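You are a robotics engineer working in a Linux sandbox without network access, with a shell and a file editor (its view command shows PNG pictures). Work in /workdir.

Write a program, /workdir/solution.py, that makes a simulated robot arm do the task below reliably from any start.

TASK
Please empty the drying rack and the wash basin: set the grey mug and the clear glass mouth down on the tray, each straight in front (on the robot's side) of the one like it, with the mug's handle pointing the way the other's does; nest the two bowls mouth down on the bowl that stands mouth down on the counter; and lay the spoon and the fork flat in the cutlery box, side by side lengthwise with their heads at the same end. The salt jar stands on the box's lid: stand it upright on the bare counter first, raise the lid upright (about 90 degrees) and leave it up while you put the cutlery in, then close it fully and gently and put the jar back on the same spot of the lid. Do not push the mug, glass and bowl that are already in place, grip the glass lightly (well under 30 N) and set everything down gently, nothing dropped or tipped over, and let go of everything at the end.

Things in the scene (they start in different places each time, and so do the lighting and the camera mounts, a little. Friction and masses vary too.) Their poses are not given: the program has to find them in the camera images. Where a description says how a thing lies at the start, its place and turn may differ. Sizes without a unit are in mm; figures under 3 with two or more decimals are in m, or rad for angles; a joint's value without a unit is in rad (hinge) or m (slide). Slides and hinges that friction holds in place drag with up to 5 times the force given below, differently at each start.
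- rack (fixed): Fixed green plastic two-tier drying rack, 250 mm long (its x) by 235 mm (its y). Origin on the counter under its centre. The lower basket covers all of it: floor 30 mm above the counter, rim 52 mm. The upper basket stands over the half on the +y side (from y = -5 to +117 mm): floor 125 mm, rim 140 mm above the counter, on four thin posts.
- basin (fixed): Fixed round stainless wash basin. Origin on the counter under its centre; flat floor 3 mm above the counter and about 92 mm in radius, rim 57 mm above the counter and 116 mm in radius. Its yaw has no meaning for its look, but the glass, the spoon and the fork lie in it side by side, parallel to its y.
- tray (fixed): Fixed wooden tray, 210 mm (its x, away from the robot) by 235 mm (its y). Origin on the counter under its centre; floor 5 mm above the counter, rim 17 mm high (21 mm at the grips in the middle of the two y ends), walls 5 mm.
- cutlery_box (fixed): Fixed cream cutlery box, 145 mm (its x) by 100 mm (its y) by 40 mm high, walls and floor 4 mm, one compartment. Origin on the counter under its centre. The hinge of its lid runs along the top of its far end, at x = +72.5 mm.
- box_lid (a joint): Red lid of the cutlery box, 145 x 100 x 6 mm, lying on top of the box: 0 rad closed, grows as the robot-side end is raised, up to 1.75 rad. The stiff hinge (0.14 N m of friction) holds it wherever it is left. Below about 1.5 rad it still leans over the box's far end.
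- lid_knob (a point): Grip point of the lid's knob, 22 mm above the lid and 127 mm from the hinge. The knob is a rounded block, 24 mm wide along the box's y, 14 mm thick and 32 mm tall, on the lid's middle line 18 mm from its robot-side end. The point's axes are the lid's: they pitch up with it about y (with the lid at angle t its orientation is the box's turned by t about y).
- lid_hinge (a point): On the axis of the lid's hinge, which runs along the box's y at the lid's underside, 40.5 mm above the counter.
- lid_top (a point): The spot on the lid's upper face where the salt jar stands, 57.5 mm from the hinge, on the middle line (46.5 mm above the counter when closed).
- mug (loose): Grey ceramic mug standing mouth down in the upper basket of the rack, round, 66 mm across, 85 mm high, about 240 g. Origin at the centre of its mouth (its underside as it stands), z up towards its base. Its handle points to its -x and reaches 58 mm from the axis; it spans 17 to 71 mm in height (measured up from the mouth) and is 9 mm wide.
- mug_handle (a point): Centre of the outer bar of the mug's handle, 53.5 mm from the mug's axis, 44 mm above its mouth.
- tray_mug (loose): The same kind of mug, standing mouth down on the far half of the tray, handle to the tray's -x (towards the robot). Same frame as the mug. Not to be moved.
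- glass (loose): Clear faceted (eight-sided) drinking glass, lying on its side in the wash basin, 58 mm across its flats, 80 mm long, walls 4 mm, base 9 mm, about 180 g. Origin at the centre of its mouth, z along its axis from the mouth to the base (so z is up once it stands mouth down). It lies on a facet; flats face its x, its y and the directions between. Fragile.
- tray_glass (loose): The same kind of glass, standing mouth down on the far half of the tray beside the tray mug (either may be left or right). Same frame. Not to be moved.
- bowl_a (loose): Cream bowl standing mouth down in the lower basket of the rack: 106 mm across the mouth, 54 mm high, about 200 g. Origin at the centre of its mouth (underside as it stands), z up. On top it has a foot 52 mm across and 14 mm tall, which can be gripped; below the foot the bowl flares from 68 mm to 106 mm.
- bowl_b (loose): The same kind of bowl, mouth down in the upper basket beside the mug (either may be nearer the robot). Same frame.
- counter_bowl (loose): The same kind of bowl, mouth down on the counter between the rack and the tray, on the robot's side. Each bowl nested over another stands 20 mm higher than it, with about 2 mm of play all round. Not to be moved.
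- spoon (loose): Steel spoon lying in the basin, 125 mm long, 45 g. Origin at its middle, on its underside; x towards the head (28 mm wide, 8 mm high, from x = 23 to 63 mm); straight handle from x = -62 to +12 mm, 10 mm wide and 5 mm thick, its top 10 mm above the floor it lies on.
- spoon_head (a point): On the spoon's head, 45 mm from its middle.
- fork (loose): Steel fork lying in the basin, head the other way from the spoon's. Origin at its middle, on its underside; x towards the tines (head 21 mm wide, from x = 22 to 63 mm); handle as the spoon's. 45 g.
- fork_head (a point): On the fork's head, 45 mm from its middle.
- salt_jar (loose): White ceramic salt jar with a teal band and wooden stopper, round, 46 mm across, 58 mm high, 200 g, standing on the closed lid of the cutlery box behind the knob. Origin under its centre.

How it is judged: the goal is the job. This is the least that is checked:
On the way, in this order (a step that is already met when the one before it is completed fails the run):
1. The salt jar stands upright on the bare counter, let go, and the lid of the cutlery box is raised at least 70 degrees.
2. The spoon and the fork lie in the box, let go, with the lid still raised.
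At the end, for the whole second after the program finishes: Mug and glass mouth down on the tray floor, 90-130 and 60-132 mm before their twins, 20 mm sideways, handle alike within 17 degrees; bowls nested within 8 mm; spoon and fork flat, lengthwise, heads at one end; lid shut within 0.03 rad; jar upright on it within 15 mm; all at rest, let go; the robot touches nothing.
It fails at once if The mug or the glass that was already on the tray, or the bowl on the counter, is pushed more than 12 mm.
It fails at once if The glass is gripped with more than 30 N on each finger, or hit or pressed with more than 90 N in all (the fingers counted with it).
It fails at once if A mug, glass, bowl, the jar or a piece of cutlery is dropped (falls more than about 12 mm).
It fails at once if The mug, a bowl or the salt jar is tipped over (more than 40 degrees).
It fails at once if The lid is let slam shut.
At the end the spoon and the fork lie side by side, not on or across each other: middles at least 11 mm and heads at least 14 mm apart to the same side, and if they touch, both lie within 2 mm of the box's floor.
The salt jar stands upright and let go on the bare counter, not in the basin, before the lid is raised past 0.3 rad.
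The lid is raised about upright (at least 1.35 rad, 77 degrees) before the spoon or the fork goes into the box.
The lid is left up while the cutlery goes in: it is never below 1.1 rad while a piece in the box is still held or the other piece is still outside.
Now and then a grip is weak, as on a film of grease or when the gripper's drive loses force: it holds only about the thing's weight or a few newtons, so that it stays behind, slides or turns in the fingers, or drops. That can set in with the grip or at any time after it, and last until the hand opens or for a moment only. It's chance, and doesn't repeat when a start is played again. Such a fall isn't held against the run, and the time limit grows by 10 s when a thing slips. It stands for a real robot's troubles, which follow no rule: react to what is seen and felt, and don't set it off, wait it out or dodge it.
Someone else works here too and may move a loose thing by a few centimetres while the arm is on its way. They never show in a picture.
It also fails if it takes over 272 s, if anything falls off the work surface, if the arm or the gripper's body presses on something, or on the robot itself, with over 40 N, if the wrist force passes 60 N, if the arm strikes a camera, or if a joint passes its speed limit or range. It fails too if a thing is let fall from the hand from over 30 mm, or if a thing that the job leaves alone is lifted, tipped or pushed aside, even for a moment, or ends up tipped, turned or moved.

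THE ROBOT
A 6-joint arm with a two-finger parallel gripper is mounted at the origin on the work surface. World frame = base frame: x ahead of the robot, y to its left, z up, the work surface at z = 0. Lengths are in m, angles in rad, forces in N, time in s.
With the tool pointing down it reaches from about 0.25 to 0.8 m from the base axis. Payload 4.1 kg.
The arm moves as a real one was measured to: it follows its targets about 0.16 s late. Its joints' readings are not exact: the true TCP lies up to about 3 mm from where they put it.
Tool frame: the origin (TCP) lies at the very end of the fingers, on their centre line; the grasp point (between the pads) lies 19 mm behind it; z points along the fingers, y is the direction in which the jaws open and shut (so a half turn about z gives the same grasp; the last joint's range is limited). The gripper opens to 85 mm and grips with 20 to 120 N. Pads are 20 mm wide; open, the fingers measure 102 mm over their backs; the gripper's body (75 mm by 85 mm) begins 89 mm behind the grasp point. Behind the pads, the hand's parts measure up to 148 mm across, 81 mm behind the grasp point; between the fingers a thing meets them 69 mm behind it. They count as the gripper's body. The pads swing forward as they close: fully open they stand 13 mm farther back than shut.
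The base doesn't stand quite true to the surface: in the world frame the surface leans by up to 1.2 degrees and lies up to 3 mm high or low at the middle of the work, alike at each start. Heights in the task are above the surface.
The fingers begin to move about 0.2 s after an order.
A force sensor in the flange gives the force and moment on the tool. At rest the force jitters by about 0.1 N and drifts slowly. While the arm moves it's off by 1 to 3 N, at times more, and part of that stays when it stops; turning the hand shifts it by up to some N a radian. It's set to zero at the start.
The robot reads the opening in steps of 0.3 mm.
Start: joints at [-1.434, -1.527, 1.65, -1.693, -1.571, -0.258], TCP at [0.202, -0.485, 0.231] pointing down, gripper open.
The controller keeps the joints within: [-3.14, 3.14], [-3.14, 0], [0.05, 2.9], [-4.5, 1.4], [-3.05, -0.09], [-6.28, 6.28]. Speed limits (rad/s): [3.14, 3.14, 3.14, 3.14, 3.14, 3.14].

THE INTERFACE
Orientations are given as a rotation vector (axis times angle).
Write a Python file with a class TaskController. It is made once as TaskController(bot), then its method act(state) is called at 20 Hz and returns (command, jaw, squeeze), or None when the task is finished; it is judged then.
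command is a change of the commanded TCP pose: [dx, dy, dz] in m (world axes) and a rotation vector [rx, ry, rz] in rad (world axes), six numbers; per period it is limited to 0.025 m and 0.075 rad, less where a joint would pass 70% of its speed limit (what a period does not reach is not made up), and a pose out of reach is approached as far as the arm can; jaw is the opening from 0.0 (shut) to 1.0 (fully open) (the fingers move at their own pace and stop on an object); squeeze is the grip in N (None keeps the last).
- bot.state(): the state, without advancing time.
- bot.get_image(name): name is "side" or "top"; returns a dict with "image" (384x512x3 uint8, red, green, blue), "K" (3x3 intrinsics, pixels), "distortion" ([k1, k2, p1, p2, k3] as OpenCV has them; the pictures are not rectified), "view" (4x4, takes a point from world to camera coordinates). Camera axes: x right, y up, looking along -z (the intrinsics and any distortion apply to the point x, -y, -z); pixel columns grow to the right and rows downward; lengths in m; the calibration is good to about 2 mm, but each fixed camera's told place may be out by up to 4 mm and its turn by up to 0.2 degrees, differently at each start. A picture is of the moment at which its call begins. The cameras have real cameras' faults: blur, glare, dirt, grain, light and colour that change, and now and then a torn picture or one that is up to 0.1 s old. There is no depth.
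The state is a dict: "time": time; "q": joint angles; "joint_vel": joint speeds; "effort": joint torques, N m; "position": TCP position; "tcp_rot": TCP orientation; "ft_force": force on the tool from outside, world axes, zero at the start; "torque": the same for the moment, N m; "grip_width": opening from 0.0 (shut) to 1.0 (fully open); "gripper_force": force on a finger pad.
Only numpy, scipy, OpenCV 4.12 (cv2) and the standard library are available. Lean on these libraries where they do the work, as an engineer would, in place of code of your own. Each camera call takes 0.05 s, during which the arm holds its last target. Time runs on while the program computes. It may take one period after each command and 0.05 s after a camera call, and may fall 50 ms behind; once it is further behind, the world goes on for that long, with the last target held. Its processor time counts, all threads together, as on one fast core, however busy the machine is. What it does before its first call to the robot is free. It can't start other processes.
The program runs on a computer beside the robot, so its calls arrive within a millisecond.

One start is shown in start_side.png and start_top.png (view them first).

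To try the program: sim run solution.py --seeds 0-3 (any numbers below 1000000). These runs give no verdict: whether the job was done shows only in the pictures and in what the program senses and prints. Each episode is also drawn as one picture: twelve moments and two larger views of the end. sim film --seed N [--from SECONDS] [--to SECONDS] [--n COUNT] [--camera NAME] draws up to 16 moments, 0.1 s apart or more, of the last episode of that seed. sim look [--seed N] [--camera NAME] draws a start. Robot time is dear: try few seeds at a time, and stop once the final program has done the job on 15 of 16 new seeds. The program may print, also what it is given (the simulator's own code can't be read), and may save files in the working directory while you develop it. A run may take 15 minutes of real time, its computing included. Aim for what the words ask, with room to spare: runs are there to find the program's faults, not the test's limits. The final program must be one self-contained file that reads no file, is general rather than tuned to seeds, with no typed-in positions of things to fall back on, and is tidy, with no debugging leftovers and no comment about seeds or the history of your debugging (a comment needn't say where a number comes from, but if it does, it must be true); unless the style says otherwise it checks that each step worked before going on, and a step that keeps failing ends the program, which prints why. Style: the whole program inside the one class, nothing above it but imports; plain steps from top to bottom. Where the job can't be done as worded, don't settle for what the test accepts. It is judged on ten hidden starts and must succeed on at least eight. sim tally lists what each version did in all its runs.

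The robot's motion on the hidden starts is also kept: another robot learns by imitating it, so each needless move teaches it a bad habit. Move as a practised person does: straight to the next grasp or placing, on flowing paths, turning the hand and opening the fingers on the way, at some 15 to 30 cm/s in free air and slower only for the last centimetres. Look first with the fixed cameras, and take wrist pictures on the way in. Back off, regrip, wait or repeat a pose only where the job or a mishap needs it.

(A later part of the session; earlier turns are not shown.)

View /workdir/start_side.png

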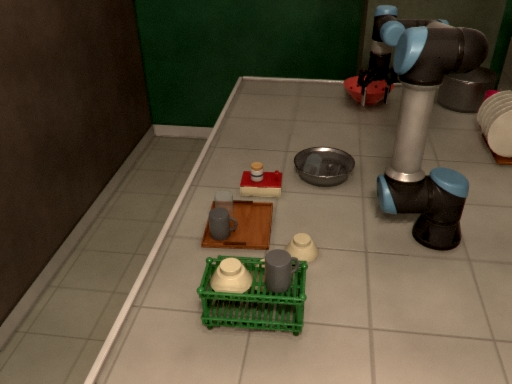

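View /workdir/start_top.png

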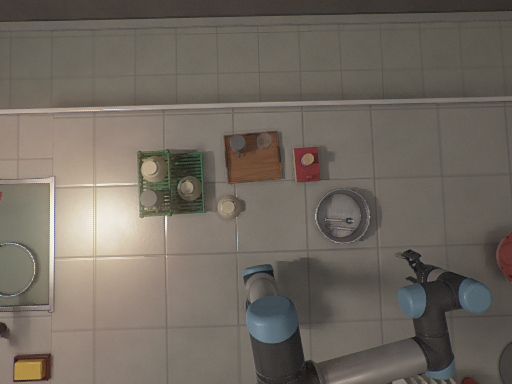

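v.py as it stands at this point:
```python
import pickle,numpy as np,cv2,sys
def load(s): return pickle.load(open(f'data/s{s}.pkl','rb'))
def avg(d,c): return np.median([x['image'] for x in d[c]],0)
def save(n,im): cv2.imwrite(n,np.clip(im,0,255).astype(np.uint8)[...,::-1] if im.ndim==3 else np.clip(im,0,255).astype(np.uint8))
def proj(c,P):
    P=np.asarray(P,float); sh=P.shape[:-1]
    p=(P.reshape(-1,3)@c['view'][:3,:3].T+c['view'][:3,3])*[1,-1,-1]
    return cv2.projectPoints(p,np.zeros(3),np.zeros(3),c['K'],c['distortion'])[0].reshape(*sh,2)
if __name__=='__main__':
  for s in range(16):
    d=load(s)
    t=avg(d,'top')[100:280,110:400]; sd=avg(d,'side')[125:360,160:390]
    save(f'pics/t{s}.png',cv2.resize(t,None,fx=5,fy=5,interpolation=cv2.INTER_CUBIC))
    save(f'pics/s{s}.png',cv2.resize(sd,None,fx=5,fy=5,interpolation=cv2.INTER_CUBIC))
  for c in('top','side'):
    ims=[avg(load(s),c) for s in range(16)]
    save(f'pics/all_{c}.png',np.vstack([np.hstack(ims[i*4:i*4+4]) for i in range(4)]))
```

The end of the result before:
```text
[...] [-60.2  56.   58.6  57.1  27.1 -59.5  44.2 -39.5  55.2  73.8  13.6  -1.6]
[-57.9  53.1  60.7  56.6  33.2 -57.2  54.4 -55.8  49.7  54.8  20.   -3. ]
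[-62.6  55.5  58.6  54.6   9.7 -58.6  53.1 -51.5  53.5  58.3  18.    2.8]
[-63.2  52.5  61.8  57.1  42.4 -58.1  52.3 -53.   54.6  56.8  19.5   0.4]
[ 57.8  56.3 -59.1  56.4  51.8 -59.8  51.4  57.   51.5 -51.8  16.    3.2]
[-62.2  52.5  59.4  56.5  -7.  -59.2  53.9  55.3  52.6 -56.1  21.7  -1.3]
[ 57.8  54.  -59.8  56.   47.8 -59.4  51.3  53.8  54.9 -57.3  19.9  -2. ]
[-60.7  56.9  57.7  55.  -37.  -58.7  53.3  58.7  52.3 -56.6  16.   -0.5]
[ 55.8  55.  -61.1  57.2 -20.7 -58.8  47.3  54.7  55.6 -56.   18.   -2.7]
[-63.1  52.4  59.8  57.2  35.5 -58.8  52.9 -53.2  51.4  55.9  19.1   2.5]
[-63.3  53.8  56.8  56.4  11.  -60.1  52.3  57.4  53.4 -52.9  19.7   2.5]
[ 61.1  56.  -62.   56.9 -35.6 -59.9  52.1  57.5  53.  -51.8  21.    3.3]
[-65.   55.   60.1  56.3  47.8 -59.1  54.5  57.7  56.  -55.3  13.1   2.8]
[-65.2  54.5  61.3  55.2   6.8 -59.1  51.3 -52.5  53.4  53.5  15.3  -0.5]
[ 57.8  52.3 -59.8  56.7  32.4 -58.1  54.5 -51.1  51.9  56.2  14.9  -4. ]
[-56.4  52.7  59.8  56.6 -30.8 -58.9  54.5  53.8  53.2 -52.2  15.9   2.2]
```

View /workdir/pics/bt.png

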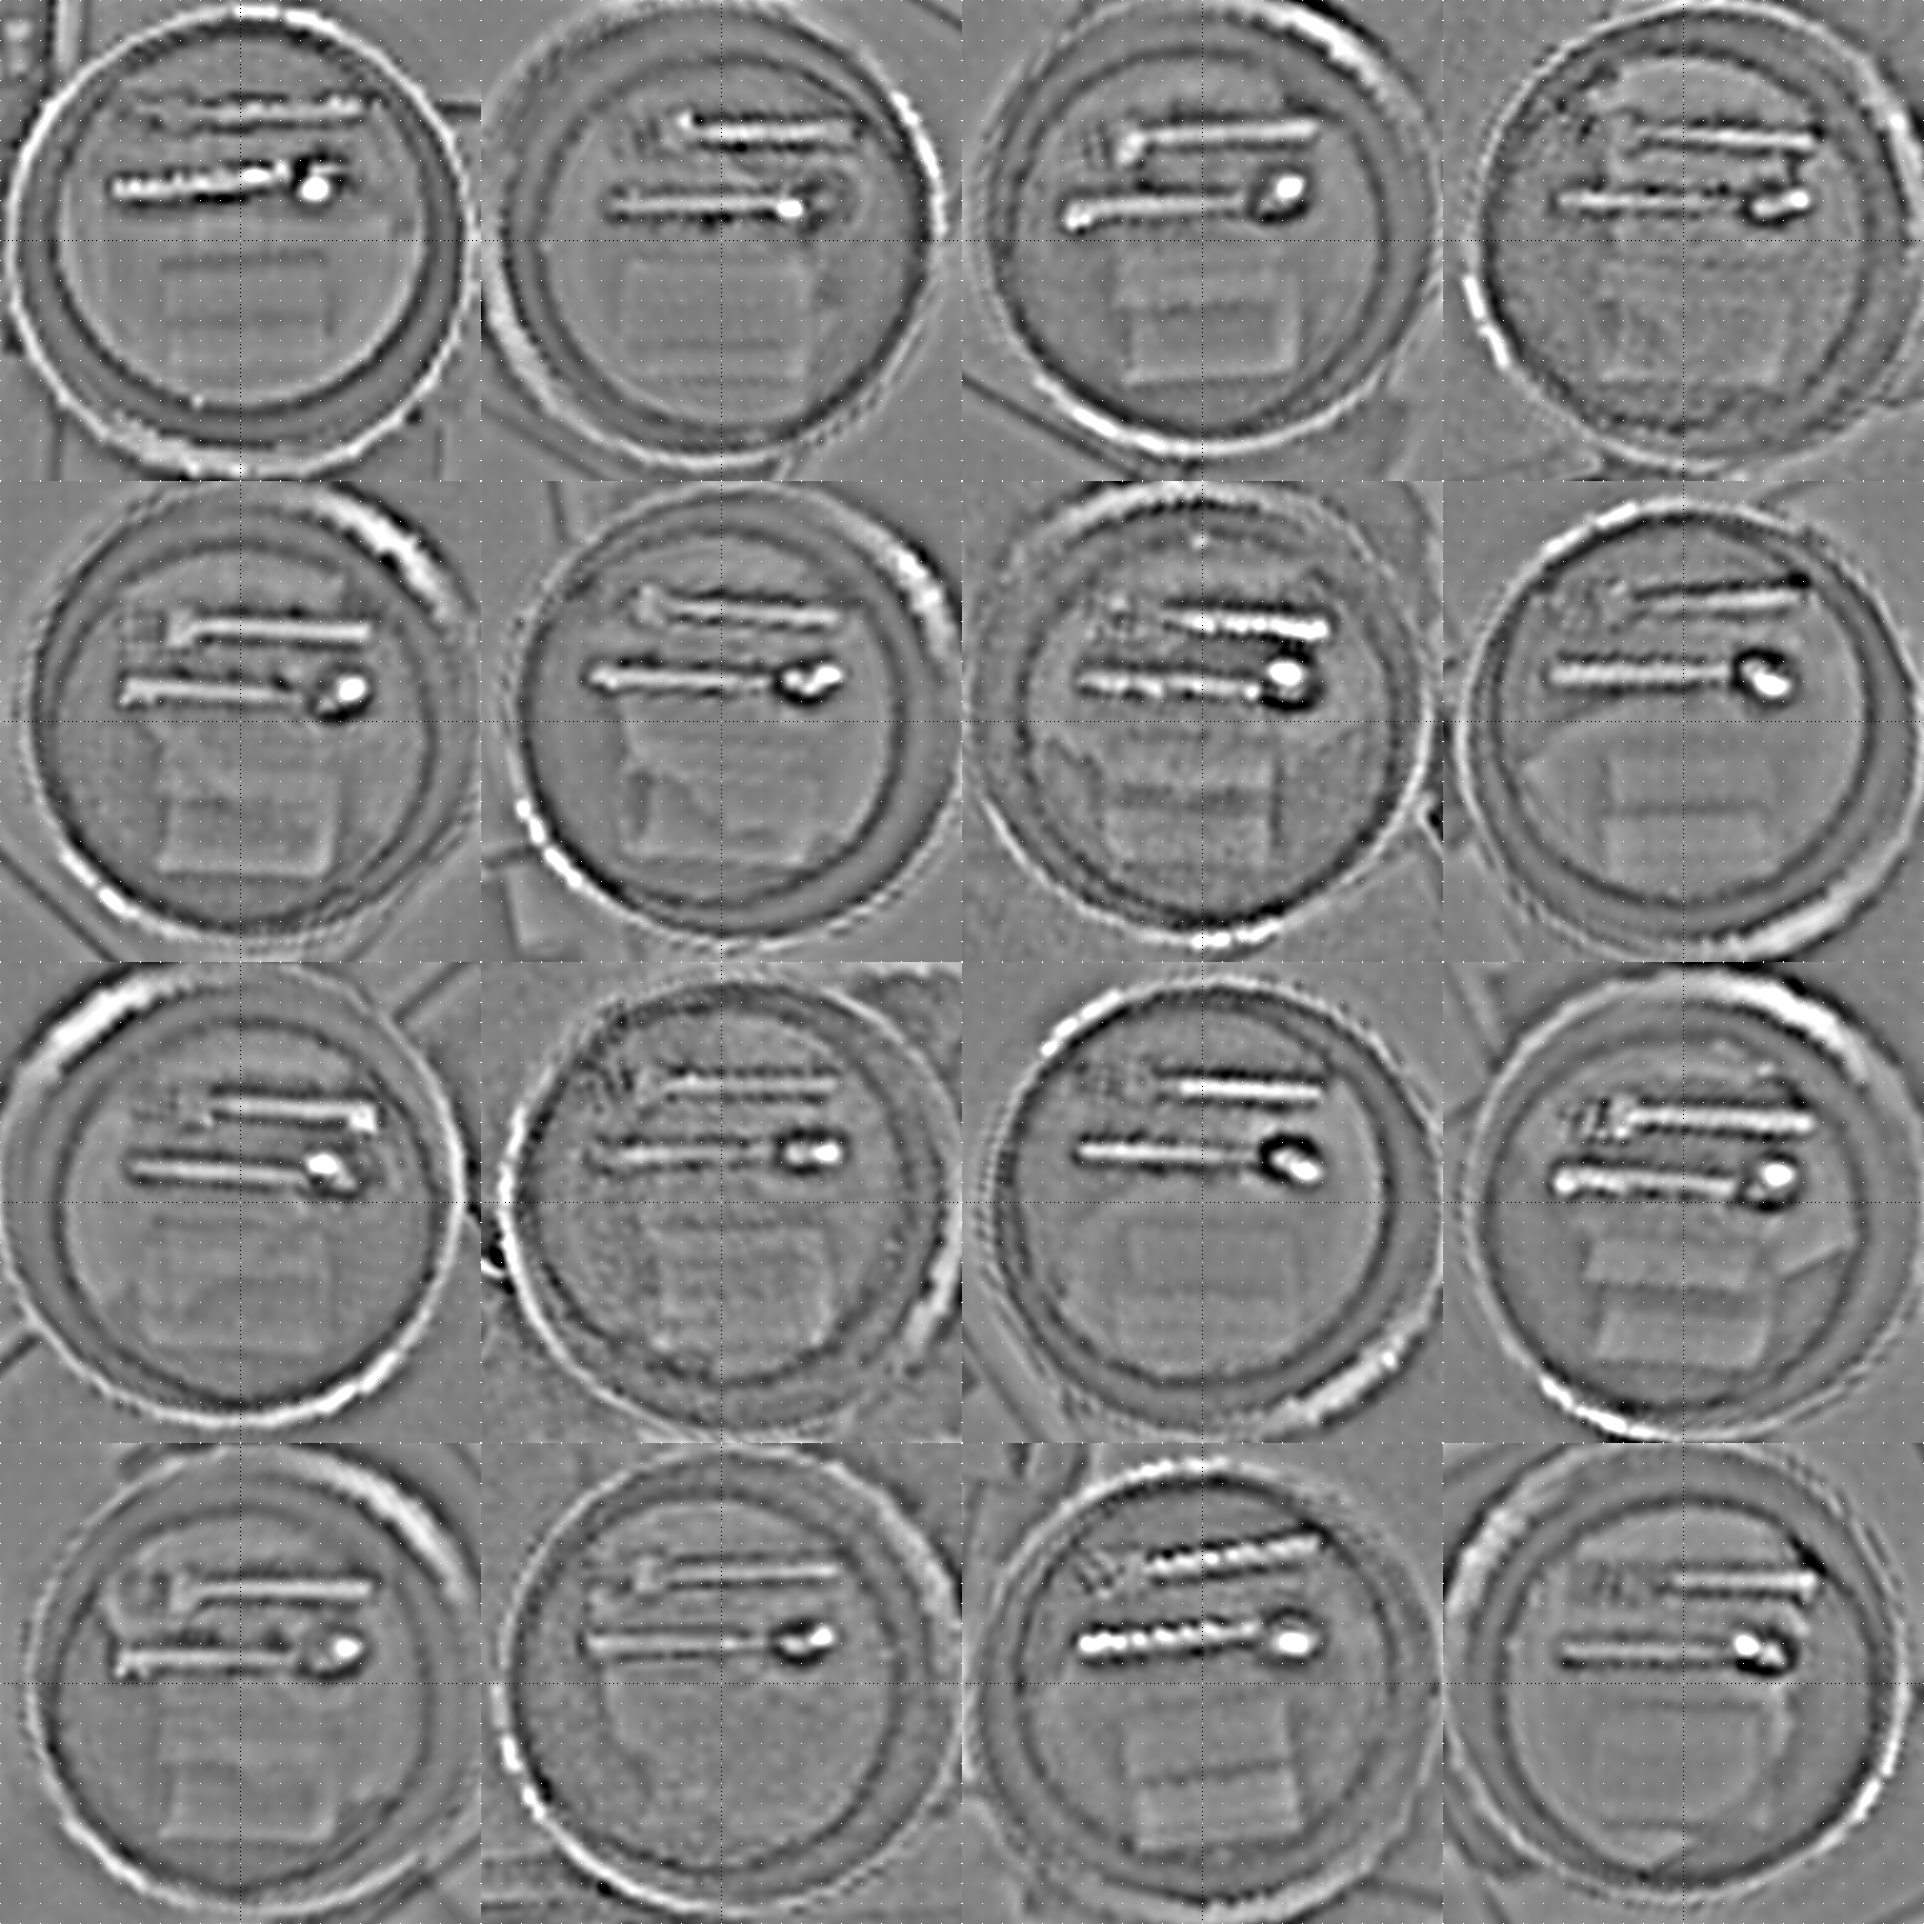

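```bash
cd /workdir; cat > solution.py <<'E'
import cv2
import numpy as np
from scipy.spatial.transform import Rotation


class TaskController:
    """Empties the drying rack and the wash basin.

    Everything is worked out in the counter's frame (z = 0 on the counter).
    A thing's pose is [x, y, z, yaw], z being the height of what it rests on.
    The hand's pose is [x, y, z, yaw, tilt], tilt being about the jaw axis.
    Steps that move the arm are generators that yield one command a period.
    """

    PERIOD = 0.05
    # The counter's lean and height in the robot's frame, measured by touch.
    LEAN = Rotation.from_rotvec([-0.0047, 0.0177, 0.0])
    ORIGIN = np.array([0.0, 0.0, 0.0068])

    def __init__(self, bot):
        cv2.setNumThreads(1)
        self.bot = bot
        self.shapes = self.make_shapes()
        self.pose = {}
        self.clarity = {}
        self.lens = {}
        self.bias = {"top": np.zeros(3), "side": np.zeros(3)}
        self.shift = np.zeros(3)
        self.held = None

#MOTION
    # ---------------------------------------------------------------- seeing

    def survey(self):
        """Finds everything, and brings the two cameras into agreement."""
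        top, side = self.picture("top", 3), self.picture("side", 3)
        pose = self.pose
        reach = (0.25, 0.85, -0.6, 0.65)
        for name, colour, size in (("rack", (-1, 1.5, -0.5), 0.24), ("box", (0.5, -1.5, 1), 0.11),
                                   ("tray", (0.5, 0.5, -1), 0.22)):
            rough = self.blob(top, colour, size, reach)
            pose[name] = self.fit([top], name, rough, 0.06, turn=0.2, step=0.006)[0]
        rack, box, tray = pose["rack"], pose["box"], pose["tray"]
        for name, around, span in (
                ("mug", self.at(rack, 0, 0.056, 0.125), (0.09, 0.04)),
                ("bowl_b", self.at(rack, 0, 0.056, 0.125), (0.09, 0.03)),
                ("bowl_a", self.at(rack, 0, -0.06, 0.03), (0.09, 0.03)),
                ("jar", self.at(box, 0.015, 0, 0.0465), 0.04)):
            pose[name] = self.fit([top], name, around, span)[0]
        between = np.array([tray[0] - 0.18, (rack[1] + tray[1]) / 2 - 0.05, 0, 0])
        pose["counter_bowl"] = self.fit(
            [top], "counter_bowl", between, 0.15,
            allowed=lambda p: np.minimum(self.gap(p, rack, 0.125, 0.118), self.gap(p, tray, 0.105, 0.118)) > 0.03)[0]

        # Both cameras are a little out; the side one is the worse judge of y.
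        differ = np.median([self.fit([side], name, pose[name], 0.02)[0][:3] - pose[name][:3]
                            for name in ("box", "tray", "jar", "mug", "bowl_b")], axis=0)
        self.bias["top"] -= differ * [0.5, 0.25, 0]
        self.bias["side"] += differ * [0.5, 0.75, 0]
        for p in pose.values():
            p[:3] += differ * [0.5, 0.25, 0]

        pairs = [[self.fit([top, side], name, self.at(tray, 0.05, 0.055 * way, 0.005), 0.035)
                  for name, way in (("tray_mug", left), ("tray_glass", -left))] for left in (1, -1)]
        mug, glass = max(pairs, key=lambda pair: self.brightness(top, pair[1][0]) - self.brightness(top, pair[0][0]))
        pose["tray_mug"], pose["tray_glass"] = mug[0], glass[0]
        pose["mug"] = self.fit([top, side], "mug", pose["mug"], 0.004)[0]
        pose["mug"][3] = self.handle_yaw([top, side], pose["mug"], np.pi)

        rough = self.blob(top, (-1, -1, 1.6), 0.2, (0.28, 0.8, -0.55, box[1]))
        pose["basin"] = self.fit([side], "basin", rough, 0.12, step=0.006)[0]
        floor = self.at(pose["basin"], 0, 0, 0.003)
        spoon = pose["spoon"] = self.fit([top], "spoon", floor, 0.06, turn=np.pi, step=0.003,
                                         allowed=lambda p: self.gap(p, floor) < 0.06)[0]
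        pose["fork"] = self.fit([top], "fork", spoon + [0, 0, 0, np.pi], 0.06, turn=0.15, step=0.003,
                                allowed=lambda p: (self.gap(p, spoon, 0.1) > 0.018) & (self.gap(p, floor) < 0.065)
                                & (self.gap(p, spoon, 0, 0.1) < 0.02))[0]
        # The glass lies with its base at the same end as the spoon's head.
        pose["glass"] = self.fit([top, side], "glass", np.r_[floor[:3], spoon[3]], 0.056, turn=0.1,
                                 allowed=lambda p: (self.gap(p, spoon, 0.1) > 0.04) & (self.gap(p, floor) < 0.058))[0]
        for name in pose:
            for view in (top, side):
                self.clarity[name, view["name"]] = self.fit([view], name, pose[name], 0, step=0.002)[1]

    def brightness(self, view, pose):
        u = self.pixels(view, pose[:3] + [0, 0, 0.06])
        c = np.log(cv2.getRectSubPix(view["colour"], (5, 5), tuple(u)).mean(axis=(0, 1)))
        return c[0] - c[2]

    def picture(self, name, count=1):
        """Takes a rectified picture and works out its edges, with the arm blanked out."""
        state = self.bot.state()
        shots = [self.bot.get_image(name) for _ in range(count)]
        shot = shots[0]
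        if name not in self.lens:
            self.lens[name] = cv2.initUndistortRectifyMap(
                shot["K"], shot["distortion"], None, shot["K"], shot["image"].shape[1::-1], cv2.CV_16SC2)
        colour = np.sort([s["image"] for s in shots], axis=0)[count // 2] if count > 1 else shot["image"]
        colour = cv2.remap(colour, *self.lens[name], cv2.INTER_CUBIC).astype(np.float32)
        counter = np.eye(4)
        counter[:3, :3], counter[:3, 3] = self.LEAN.as_matrix(), self.ORIGIN
        view = {"name": name, "colour": colour, "focal": shot["K"][0, 0],
                "matrix": shot["K"] @ np.diag([1, -1, -1]) @ (shot["view"] @ counter)[:3]}

        clear = np.ones(colour.shape, np.uint8)
        for a, b, radius in self.limbs(state):
            ends = self.pixels(view, np.array([a, b])).round().astype(int)
            width = 2 * radius * view["focal"] / min(self.depth(view, a), self.depth(view, b))
            cv2.line(clear, tuple(ends[0]), tuple(ends[1]), (0, 0, 0), int(width) + 1)
        gain = clear / (cv2.blur(colour, (13, 13)) + 20)
        view["clear"] = clear[..., 0]
        view["slopes"] = [cv2.Scharr(colour, -1, dx, 1 - dx, scale=1 / 32) * gain for dx in (1, 0)]
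        grey = cv2.log(cv2.cvtColor(colour, cv2.COLOR_RGB2GRAY) + 20)
        detail = (cv2.GaussianBlur(grey, None, 0.5) - cv2.GaussianBlur(grey, None, 2.5)) * view["clear"]
        view["ridges"] = detail / (np.abs(detail) + 0.15)
        view["glints"] = cv2.GaussianBlur(np.abs(view["ridges"]), None, 0.8)
        return view

    def limbs(self, state):
        """The arm and the hand as capsules: (end, end, radius)."""
        frame = np.diag([-1.0, -1.0, 1.0, 1.0])
        frames = []
        for q, d, a, twist in zip(state["q"], (0.163, 0, 0, 0.134, 0.1, 0.1), (0, -0.425, -0.392, 0, 0, 0),
                                  np.radians([90, 0, 0, 90, -90, 0])):
            link = np.eye(4)
            link[:3, :3] = Rotation.from_euler("ZX", [q, twist]).as_matrix()
            link[:3, 3] = a * np.cos(q), a * np.sin(q), d
            frame = frame @ link
            frames.append(frame)
        shoulder, elbow, wrist1, wrist2, wrist3, flange = (f[:3, 3] for f in frames)
        aside, across, along = 0.138 * frames[0][:3, 2], frame[:3, 1], frame[:3, 2]
        tip, half = state["position"], 0.0425 * state["grip_width"]
        parts = [(shoulder + aside, elbow + aside, 0.07), (elbow + aside, elbow, 0.075), (elbow, wrist1, 0.055),
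                 (wrist1, wrist2, 0.065), (wrist2, wrist3, 0.065), (wrist3, flange, 0.055),
                 (flange, tip - 0.13 * along, 0.048)]
        for way in (across, -across):
            knuckle = tip - 0.06 * along + (half + 0.022) * way
            parts += [(tip - 0.02 * along + (half + 0.004) * way, knuckle, 0.013),
                      (knuckle, tip - 0.11 * along + 0.055 * way, 0.02)]
        return [(*self.LEAN.apply(np.array([a, b]) - self.ORIGIN, inverse=True), r) for a, b, r in parts]

    def pixels(self, view, points):
        ray = (points + self.bias[view["name"]]) @ view["matrix"][:, :3].T + view["matrix"][:, 3]
        return (ray[..., :2] / ray[..., 2:]).astype(np.float32)

    @staticmethod
    def depth(view, points):
        return points @ view["matrix"][2, :3] + view["matrix"][2, 3]

    def blob(self, view, colour, size, area):
        """The rough place of the patch of this size that has most of this colour."""
        x, y = np.mgrid[area[0]:area[1]:0.005, area[2]:area[3]:0.005]
        where = self.pixels(view, np.dstack([x, y, np.full(x.shape, 0.045)]))
        plan = np.log(cv2.remap(view["colour"], where, None, cv2.INTER_LINEAR) + 20)
        likeness = np.clip((plan - np.median(plan, axis=(0, 1))) @ np.float32(colour), -0.3, 0.3)
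        best = cv2.blur(likeness, (round(size / 0.005),) * 2).argmax()
        return np.array([x.flat[best], y.flat[best], 0, 0])

    def fit(self, views, name, around, span, turn=0.0, step=0.004, allowed=None):
        """Searches, coarse to fine, for the pose that suits the pictures best. Returns it and its score."""
        pose, spans, steps = np.array(around), np.r_[np.broadcast_to(span, 2), turn], np.array([step, step, 0.05])
        for _ in range(3):
            xs, ys, turns = (np.arange(-n, n + 1) * s for n, s in zip(np.round(spans / steps), steps))
            moves = self.grid(xs, ys, [0])
            scores = np.array([np.mean([self.score(view, name, pose + [0, 0, 0, a], moves) for view in views], axis=0)
                               for a in turns])
            if allowed:
                scores[:, ~allowed(pose[:3] + moves)] = -1
            i, j = np.unravel_index(scores.argmax(), scores.shape)
            pose += np.r_[moves[j], turns[i]]
            spans, steps = steps * [1, 1, turn > 0], steps / [4, 4, 2]
        return pose, scores.max()

    def score(self, view, name, pose, moves):
        """How well a thing shows at this pose, for each of these displacements."""
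        middle = pose[:3] + [0, 0, 0.03]
        slides = (self.pixels(view, middle + moves) - self.pixels(view, middle))[:, None]
        if name in ("spoon", "fork"):
            return sum(cv2.remap(view[layer], self.pixels(view, self.placed(marks[:, :3], pose)) + slides, None,
                                 cv2.INTER_LINEAR if len(moves) > 100 else cv2.INTER_CUBIC) @ marks[:, 3]
                       for layer, marks in self.shapes[name].items())
        parts, tint = self.shapes[name]
        points, normals = self.outline(view, [self.placed(part, pose) for part in parts])
        return self.edges(view, points + slides, normals, tint).mean(axis=1)

    def outline(self, view, parts):
        """Pixels and inward normals round convex parts, each hiding those that follow it."""
        hulls, points, normals = [], [], []
        for part in parts:
            hull = cv2.convexHull(self.pixels(view, part))[:, 0]
            sides = np.roll(hull, -1, axis=0) - hull
            lengths = np.linalg.norm(sides, axis=1)
            ends = np.cumsum(lengths)
            run = np.linspace(0.5, ends[-1], min(int(ends[-1] / 1.4), 70), endpoint=False)
            i = np.searchsorted(ends, run)
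            along = sides[i] / lengths[i, None]
            spots = hull[i] + along * (run - ends[i] + lengths[i])[:, None]
            shown = [all(cv2.pointPolygonTest(h, tuple(p), True) < -0.7 for h in hulls) for p in spots]
            hulls.append(hull)
            points.append(spots[shown])
            normals.append(along[shown, ::-1] * [-1, 1])
        return np.vstack(points).astype(np.float32), np.vstack(normals).astype(np.float32)

    @staticmethod
    def edges(view, points, normals, tint):
        """Evidence at each pixel for an edge with this normal, with more of the tint on its inner side."""
        mode = cv2.INTER_LINEAR if len(points) > 100 else cv2.INTER_CUBIC
        gx, gy = (cv2.remap(slope, points, None, mode) for slope in view["slopes"])
        nx, ny = (np.repeat(normals[:, k:k + 1], 3, axis=1) for k in (0, 1))
        across, along = gx * nx + gy * ny, gx * ny - gy * nx
        good, bad = (np.sqrt(cv2.transform(g * g, np.ones((1, 3)))) for g in (across, along))
        return (good - bad + 2 * cv2.transform(across, np.array([tint], float))) / (good + bad + 0.3)

    def handle_yaw(self, views, mug, span):
        """The mug's yaw, within this span of its present one, at which its handle shows best."""
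        arc = np.linspace(-1.35, 1.35, 15)
        bar = np.c_[-0.033 - 0.0205 * np.cos(arc) ** 0.8, 0 * arc, 0.044 + 0.0225 * np.sin(arc)]
        yaws = mug[3] + np.arange(-span, span, 0.035)
        scores = np.zeros(len(yaws))
        for view in views:
            centre = self.fit([view], "mug", mug, 0, step=0.003)[0]
            body = cv2.convexHull(self.pixels(view, self.placed(self.ring(33, 0, 85), centre)))
            eye = -np.linalg.solve(view["matrix"][:, :3], view["matrix"][:, 3]) - centre[:3]
            for k, yaw in enumerate(yaws):
                line = self.pixels(view, self.placed(bar, np.r_[centre[:3], yaw]))
                normals = np.gradient(line, axis=0)[:, ::-1] * np.float32([-1, 1])
                normals /= np.linalg.norm(normals, axis=1, keepdims=True) + 1e-6
                normals = np.vstack([normals, -normals])
                half = max(0.0045 * view["focal"] / self.depth(view, mug[:3]), 1.2)
                points = (np.vstack([line, line]) - half * normals).astype(np.float32)
                behind = eye[:2] @ [np.cos(yaw), np.sin(yaw)] > 0
                shown = [not behind or cv2.pointPolygonTest(body, tuple(p), True) < -1 for p in points]
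                scores[k] += (self.edges(view, points[None], normals, self.shapes["mug"][1])[0, shown] - 0.06).sum()
        self.hs = (yaws, scores)
        return yaws[np.convolve(scores, [1, 2, 3, 2, 1], "same").argmax()]

    # ---------------------------------------------------------------- shapes

    def make_shapes(self):
        """Convex parts and a tint for each thing; weighted marks for the thin, shiny cutlery."""
        ring = self.ring

        def block(xs, ys, zs):
            return self.grid(xs, ys, zs) / 1000

        def marks(*groups):
            return np.vstack([np.c_[p, np.full(len(p), weight / len(p))] for p, weight in groups]).astype(np.float32)

        def stripe(start, stop, weight):
            xs = np.arange(start, stop, 3.0)
            return (block(xs, [0], [9]), weight), (block(xs, [-7, 7], [7]), -weight)

        mug = [ring(32.5, 85), ring(33, 84, 0)], (0, -1, 1)
        bowl = [ring(26, 54), ring(26, 54, 40), np.r_[ring(34, 40), ring(53, 2, 0)]], (1, 0, -0.8)
        handle = *stripe(-60.5, 6, 1), *stripe(-60.5, -50, 0.2), *stripe(-72.5, -62, -0.37)
        return {
            "rack": ([block((-125, 125), (-5, 117.5), (125, 140)),
                      block((-125, 125), (-117.5, 117.5), (30, 52))], (-1, 1, 0)),
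            "tray": ([block((-105, 105), (-117.5, 117.5), (0, 17))], (1, 0, -1)),
            "box": ([block((-72.5, 72.5), (-50, 50), (40.5, 46.5))], (1, -1, 0)),
            "basin": ([ring(116, 56), ring(97, 0, 30)], (-0.5, -0.5, 0)),
            "jar": ([ring(20, 58), ring(23, 0, 50)], (0, 0.5, 0)),
            "mug": mug, "tray_mug": mug, "bowl_a": bowl, "bowl_b": bowl, "counter_bowl": bowl,
            "tray_glass": ([ring(31.4, 0, 80, sides=8)], (-0.5, 0, 1)),
            "glass": ([ring(31.4, -40, 40, sides=8)[:, ::-1] + [0, 0, 0.029]], (0.2, 0.6, 0.4)),
            "spoon": {"ridges": marks(*handle),
                      "glints": marks((block((33, 38, 43, 48, 53), (-7, 0, 7), [5]), 0.8),
                                      (ring(1, 5, sides=16) * [28, 22, 1] + [0.043, 0, 0], -0.8))},
            "fork": {"ridges": marks(*handle)}}

    @staticmethod
    def ring(radius, *heights, sides=32):
        """Points on level circles whose sizes are given in mm."""
        a = (np.arange(sides) + 0.5) * 2 * np.pi / sides
        return np.vstack([np.c_[radius * np.cos(a), radius * np.sin(a), np.full(sides, z)] for z in heights]) / 1000

    @staticmethod
    def grid(xs, ys, zs):
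        return np.stack(np.meshgrid(xs, ys, zs), axis=-1).reshape(-1, 3)

    @staticmethod
    def placed(points, pose):
        """Takes points from a thing's own frame to the counter's."""
        c, s = np.cos(pose[3]), np.sin(pose[3])
        return points @ np.array([[c, s, 0], [-s, c, 0], [0, 0, 1]]) + pose[:3]

    def at(self, pose, x, y, z):
        return np.r_[self.placed(np.array([x, y, z]), pose), pose[3]]

    def local(self, points, pose):
        """Takes points from the counter's frame to a thing's own."""
        return self.placed(points[..., :3] - pose[:3], np.array([0, 0, 0, -pose[3]]))

    def gap(self, points, pose, half_x=0.0, half_y=0.0):
        """Level distance from points to a rectangle about a pose."""
        return np.linalg.norm(np.maximum(np.abs(self.local(points, pose)[..., :2]) - [half_x, half_y], 0), axis=-1)
E
cat > off.py <<'E'
from v import *
import time,importlib,solution
np.set_printoptions(precision=1,suppress=True,linewidth=220)
class Bot:
    def __init__(s,d,i=0): s.d=d; s.i={'top':i,'side':i}
    def state(s): return s.d['st']
    def get_image(s,n): s.i[n]+=1; return s.d[n][(s.i[n]-1)%len(s.d[n])]
def mk(sd,i=0):
    c=solution.TaskController(Bot(load(sd),i)); c.survey(); return c
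wrap=lambda a:(a+np.pi)%(2*np.pi)-np.pi
def rel(c,a,b): return np.r_[c.local(a,b)[:2]*1000,np.degrees(wrap(a[3]-b[3]))]
if __name__=='__main__':
  for sd in (map(int,sys.argv[1:]) if sys.argv[1:] else range(16)):
   for i in ((0,3) if sd<16 else (0,)):
    t=time.process_time(); c=mk(sd,i); t=time.process_time()-t; P=c.pose
    b=np.r_[P['basin'][:3],P['spoon'][3]]
    vs=[c.picture('top',3),c.picture('side',3)]
    print(sd,'%.1fs'%t,'%4.0f'%np.degrees(wrap(b[3])),*[rel(c,P[k],b) for k in('spoon','fork','glass')],'mug',rel(c,P['mug'],P['rack']),rel(c,P['tray_mug'],P['tray'])[:2],'%.0f'%np.degrees(c.handle_yaw(vs,P['tray_mug'],.7)-P['tray'][3]),rel(c,P['tray_glass'],P['tray'])[:2],' '.join('%.2f'%c.clarity[k] for k in[('spoon','top'),('fork','top'),('glass','top'),('glass','side'),('counter_bowl','top'),('tray','top')]))
E
OPENBLAS_NUM_THREADS=1 python3 off.py
```

```text
0 1.3s  172 [  1.5 -19.5   0. ] [   4.7  -53.1 -180. ] [-1.4 50.3  2.1] mug [-59.2  55.6  30.6] [52.7 85.6] -40 [ 75.3 -35.9] 1.41 1.05 0.43 0.46 0.34 0.42
0 1.2s  172 [  1.7 -21.2   0. ] [   4.5  -54.5 -180. ] [-1.2 49.1  0.7] mug [-59.6  54.8  30.6] [51.5 85.5] -40 [ 74.8 -35.1] 1.43 1.06 0.44 0.46 0.34 0.43
1 1.1s -122 [-4.3 52.6  0. ] [ -8.5  17.5 179.3] [ -3.2 -42.    0. ] mug [-56.1  54.  -55.7] [ 55.8 -54.5] 2 [51. 55.] 1.12 0.95 0.48 0.53 0.31 0.85
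1 1.2s -122 [-3.6 53.5  0. ] [ -8.4  18.4 179.3] [ -2.8 -41.8   0. ] mug [-55.9  55.5 -55.7] [ 55.8 -54.5] 2 [51.  55.3] 1.11 0.94 0.49 0.52 0.31 0.86
2 1.2s  -33 [ -2.6 -18.    0. ] [ -0.8 -52.2 178.6] [-3.3 42.8 -3.6] mug [-61.9  53.5 -23.6] [ 52.7 -51.7] 0 [53.5 57.5] 1.19 1.12 0.61 0.65 0.30 0.77
2 1.1s  -33 [ -1.7 -17.7   0. ] [ -0.7 -51.6 178.6] [-3.  43.3 -4.3] mug [-62.2  53.5 -23.6] [ 52.7 -51.5] 0 [53.  57.5] 1.18 1.12 0.58 0.72 0.30 0.77
3 1.2s  110 [-0.1 54.4  0. ] [  1.2  20.5 177.9] [  1.3 -42.6   0.7] mug [-61.2  52.  -63.7] [ 53.4 -53.2] -2 [54.4 56.6] 1.19 0.96 0.46 0.72 0.30 0.83
3 1.1s  110 [-0.3 54.3  0. ] [  0.4  20.5 177.9] [  0.4 -42.8   0. ] mug [-62.1  51.3 -61.7] [ 53.2 -54. ] 0 [54.4 56.3] 1.09 0.90 0.46 0.71 0.31 0.84
4 1.2s  -39 [ -0.9 -13.4   0. ] [ -4.7 -46.6 178.6] [-3.3 48.1 -1.4] mug [ 58.9  54.9 -75.7] [52.8 58.7] 0 [ 52.  -51.5] 1.17 1.15 0.59 0.83 0.30 0.90
4 1.1s  -39 [ -0.3 -14.8   0. ] [ -4.  -48.  178.6] [-2.5 47.1 -1.4] mug [57.9 58.9 96.7] [53. 58.] 0 [ 52.  -51.5] 1.17 1.14 0.60 0.82 0.30 0.89
5 1.1s  -78 [ -3.2 -20.4   0. ] [  -3.5  -55.6 -178.6] [-7.8 41.8  2.9] mug [-62.2  52.9  84.7] [53.2 55.2] -2 [ 53.  -55.1] 1.34 0.98 0.51 0.93 0.35 0.81
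5 1.1s  -78 [ -3.6 -20.5   0. ] [  -4.5  -55.8 -178.6] [-8.  41.8  2.1] mug [-61.7  52.9  84.7] [54.  54.2] -4 [ 52.3 -55.6] 1.34 1.00 0.52 0.93 0.35 0.81
6 1.1s -142 [ 4.1 51.9  0. ] [ -1.1  19.2 177.1] [ -1.2 -45.2  -0.7] mug [ 58.1  54.8 -55.7] [51.  54.2] 0 [ 54.4 -57.3] 1.24 1.02 0.39 0.62 0.30 0.87
6 1.1s -142 [ 1.5 51.3  0. ] [ -1.7  19.  177.1] [ -1.6 -44.9  -0.7] mug [ 59.1  53.9 -57.7] [50.7 54. ] 2 [ 54.4 -57.5] 1.21 1.04 0.41 0.60 0.32 0.87
7 1.1s -153 [ -2.8 -21.6   0. ] [ -4.1 -56.  175. ] [ 1.5 42.  -2.9] mug [-60.5  53.5  20.5] [54.3 58.2] 4 [ 52.1 -56.9] 1.34 1.03 0.49 0.72 0.38 0.83
7 1.2s -153 [ -2.6 -21.8   0. ] [ -3.4 -55.8 175.7] [ 0.9 42.9 -2.1] mug [-61.3  55.8  20.5] [54.4 57.7] 4 [ 52.1 -56.9] 1.32 1.01 0.48 0.71 0.38 0.83
8 1.1s   44 [  9.3 -15.2   0. ] [  1.8 -48.8 179.3] [ 6.1 46.9  2.1] mug [55.6 54.6 18.5] [ 56.1 -57.7] 0 [52.2 55.9] 1.26 0.96 0.34 0.67 0.36 0.83
8 1.1s   44 [  9.2 -15.3   0. ] [  2.1 -49.  179.3] [ 6.2 46.7  2.9] mug [55.6 54.6 18.5] [ 56.7 -57.9] 0 [52.7 55.9] 1.27 0.96 0.34 0.69 0.37 0.85
9 1.1s -122 [  6.1 -24.    0. ] [  -0.4  -57.8 -176.4] [-1.9 41.1  2.9] mug [-62.6  51.6  66.7] [ 54.2 -51.1] 2 [51.5 57.4] 1.03 0.86 0.50 0.61 0.31 0.84
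9 1.1s -120 [  5.7 -23.4   0. ] [  -1.1  -57.6 -177.9] [-1.2 40.7  0.7] mug [-63.4  51.8  92.7] [ 53.7 -51.2] 2 [51.1 56.9] 1.15 0.88 0.51 0.61 0.29 0.83
10 1.2s -143 [ -3.1 -28.4   0. ] [  -8.6  -62.1 -180. ] [-5.2 34.3  0. ] mug [-62.1  52.6 -25.6] [52.1 58.1] 2 [ 53.4 -52.1] 1.45 1.27 0.39 0.80 0.33 0.90
10 1.2s -143 [  1.2 -21.5   0. ] [ -4.4 -54.7 179.3] [-1.  41.1  0. ] mug [-62.4  52.6 -27.6] [52.4 57.6] 4 [ 53.6 -52.1] 1.44 1.26 0.38 0.83 0.34 0.91
11 1.2s  120 [ 3.8 50.7  0. ] [  9.7  18.2 177.9] [ 11.9 -47.3   0.7] mug [ 60.7  55.1 -13.6] [52.3 58.8] -2 [ 53.8 -51.5] 1.28 1.01 0.44 0.57 0.38 0.95
11 1.2s  120 [ 4.1 50.1  0. ] [ 10.4  17.8 177.9] [ 11.8 -48.1  -0.7] mug [ 61.3  54.4 -13.6] [52.8 58.8] -2 [ 54.  -51.8] 1.30 1.00 0.43 0.57 0.38 0.94
12 1.2s  128 [ 1.2 52.2  0. ] [  2.8  17.8 178.6] [  6.2 -45.9   2.9] mug [-63.2  53.3  58.6] [55.5 56.7] 2 [ 56.8 -55.2] 1.12 0.93 0.38 0.57 0.33 0.89
12 1.1s  128 [ 1.1 52.6  0. ] [  2.5  18.1 178.6] [  5.9 -45.4   3.6] mug [-63.7  52.8 -29.6] [55.  57.2] 2 [ 56.8 -55. ] 1.11 0.91 0.39 0.53 0.29 0.85
13 1.2s  -88 [ -2.5 -19.8   0. ] [ -1.3 -55.5 178.6] [ 4.9 42.6  0.7] mug [-63.   52.4 -23.6] [ 53.  -51.4] 0 [53.7 54. ] 1.05 0.93 0.27 0.68 0.29 0.73
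13 1.2s  -89 [ -4.2 -20.    0. ] [  0.3 -55.3 179.3] [-3.1 42.8  0. ] mug [-62.2  52.9 -23.6] [ 52.2 -52.1] 2 [53.7 54. ] 1.02 0.92 0.25 0.66 0.29 0.74
14 1.1s  163 [  2.  -23.3   0. ] [ -0.4 -60.2 176.4] [ 1.5 38.7 -2.9] mug [ 56.3  52.5 -53.7] [ 53.9 -51.4] 0 [52.6 56.5] 1.46 1.18 0.66 0.49 0.31 0.75
14 1.2s  163 [  1.  -23.3   0. ] [ -0.7 -60.4 176.4] [ 1.  38.6 -2.9] mug [ 56.2  52.  -53.7] [ 53.9 -51.1] 0 [52.4 56.7] 1.44 1.15 0.64 0.48 0.29 0.78
15 1.2s   30 [  1.6 -16.7   0. ] [  5.8 -52.8 179.3] [ 5.7 57.7 -7.2] mug [-57.7  54.8 -41.6] [53.9 54. ] 2 [ 53.2 -52.4] 1.07 1.03 0.33 0.36 0.31 0.81
15 1.2s   30 [  2.  -16.8   0. ] [  6.1 -52.7 179.3] [ 6.3 53.8 -8.6] mug [-58.   53.8 -43.6] [54.7 53.9] 2 [ 52.4 -52.7] 1.06 1.04 0.34 0.34 0.31 0.82
```

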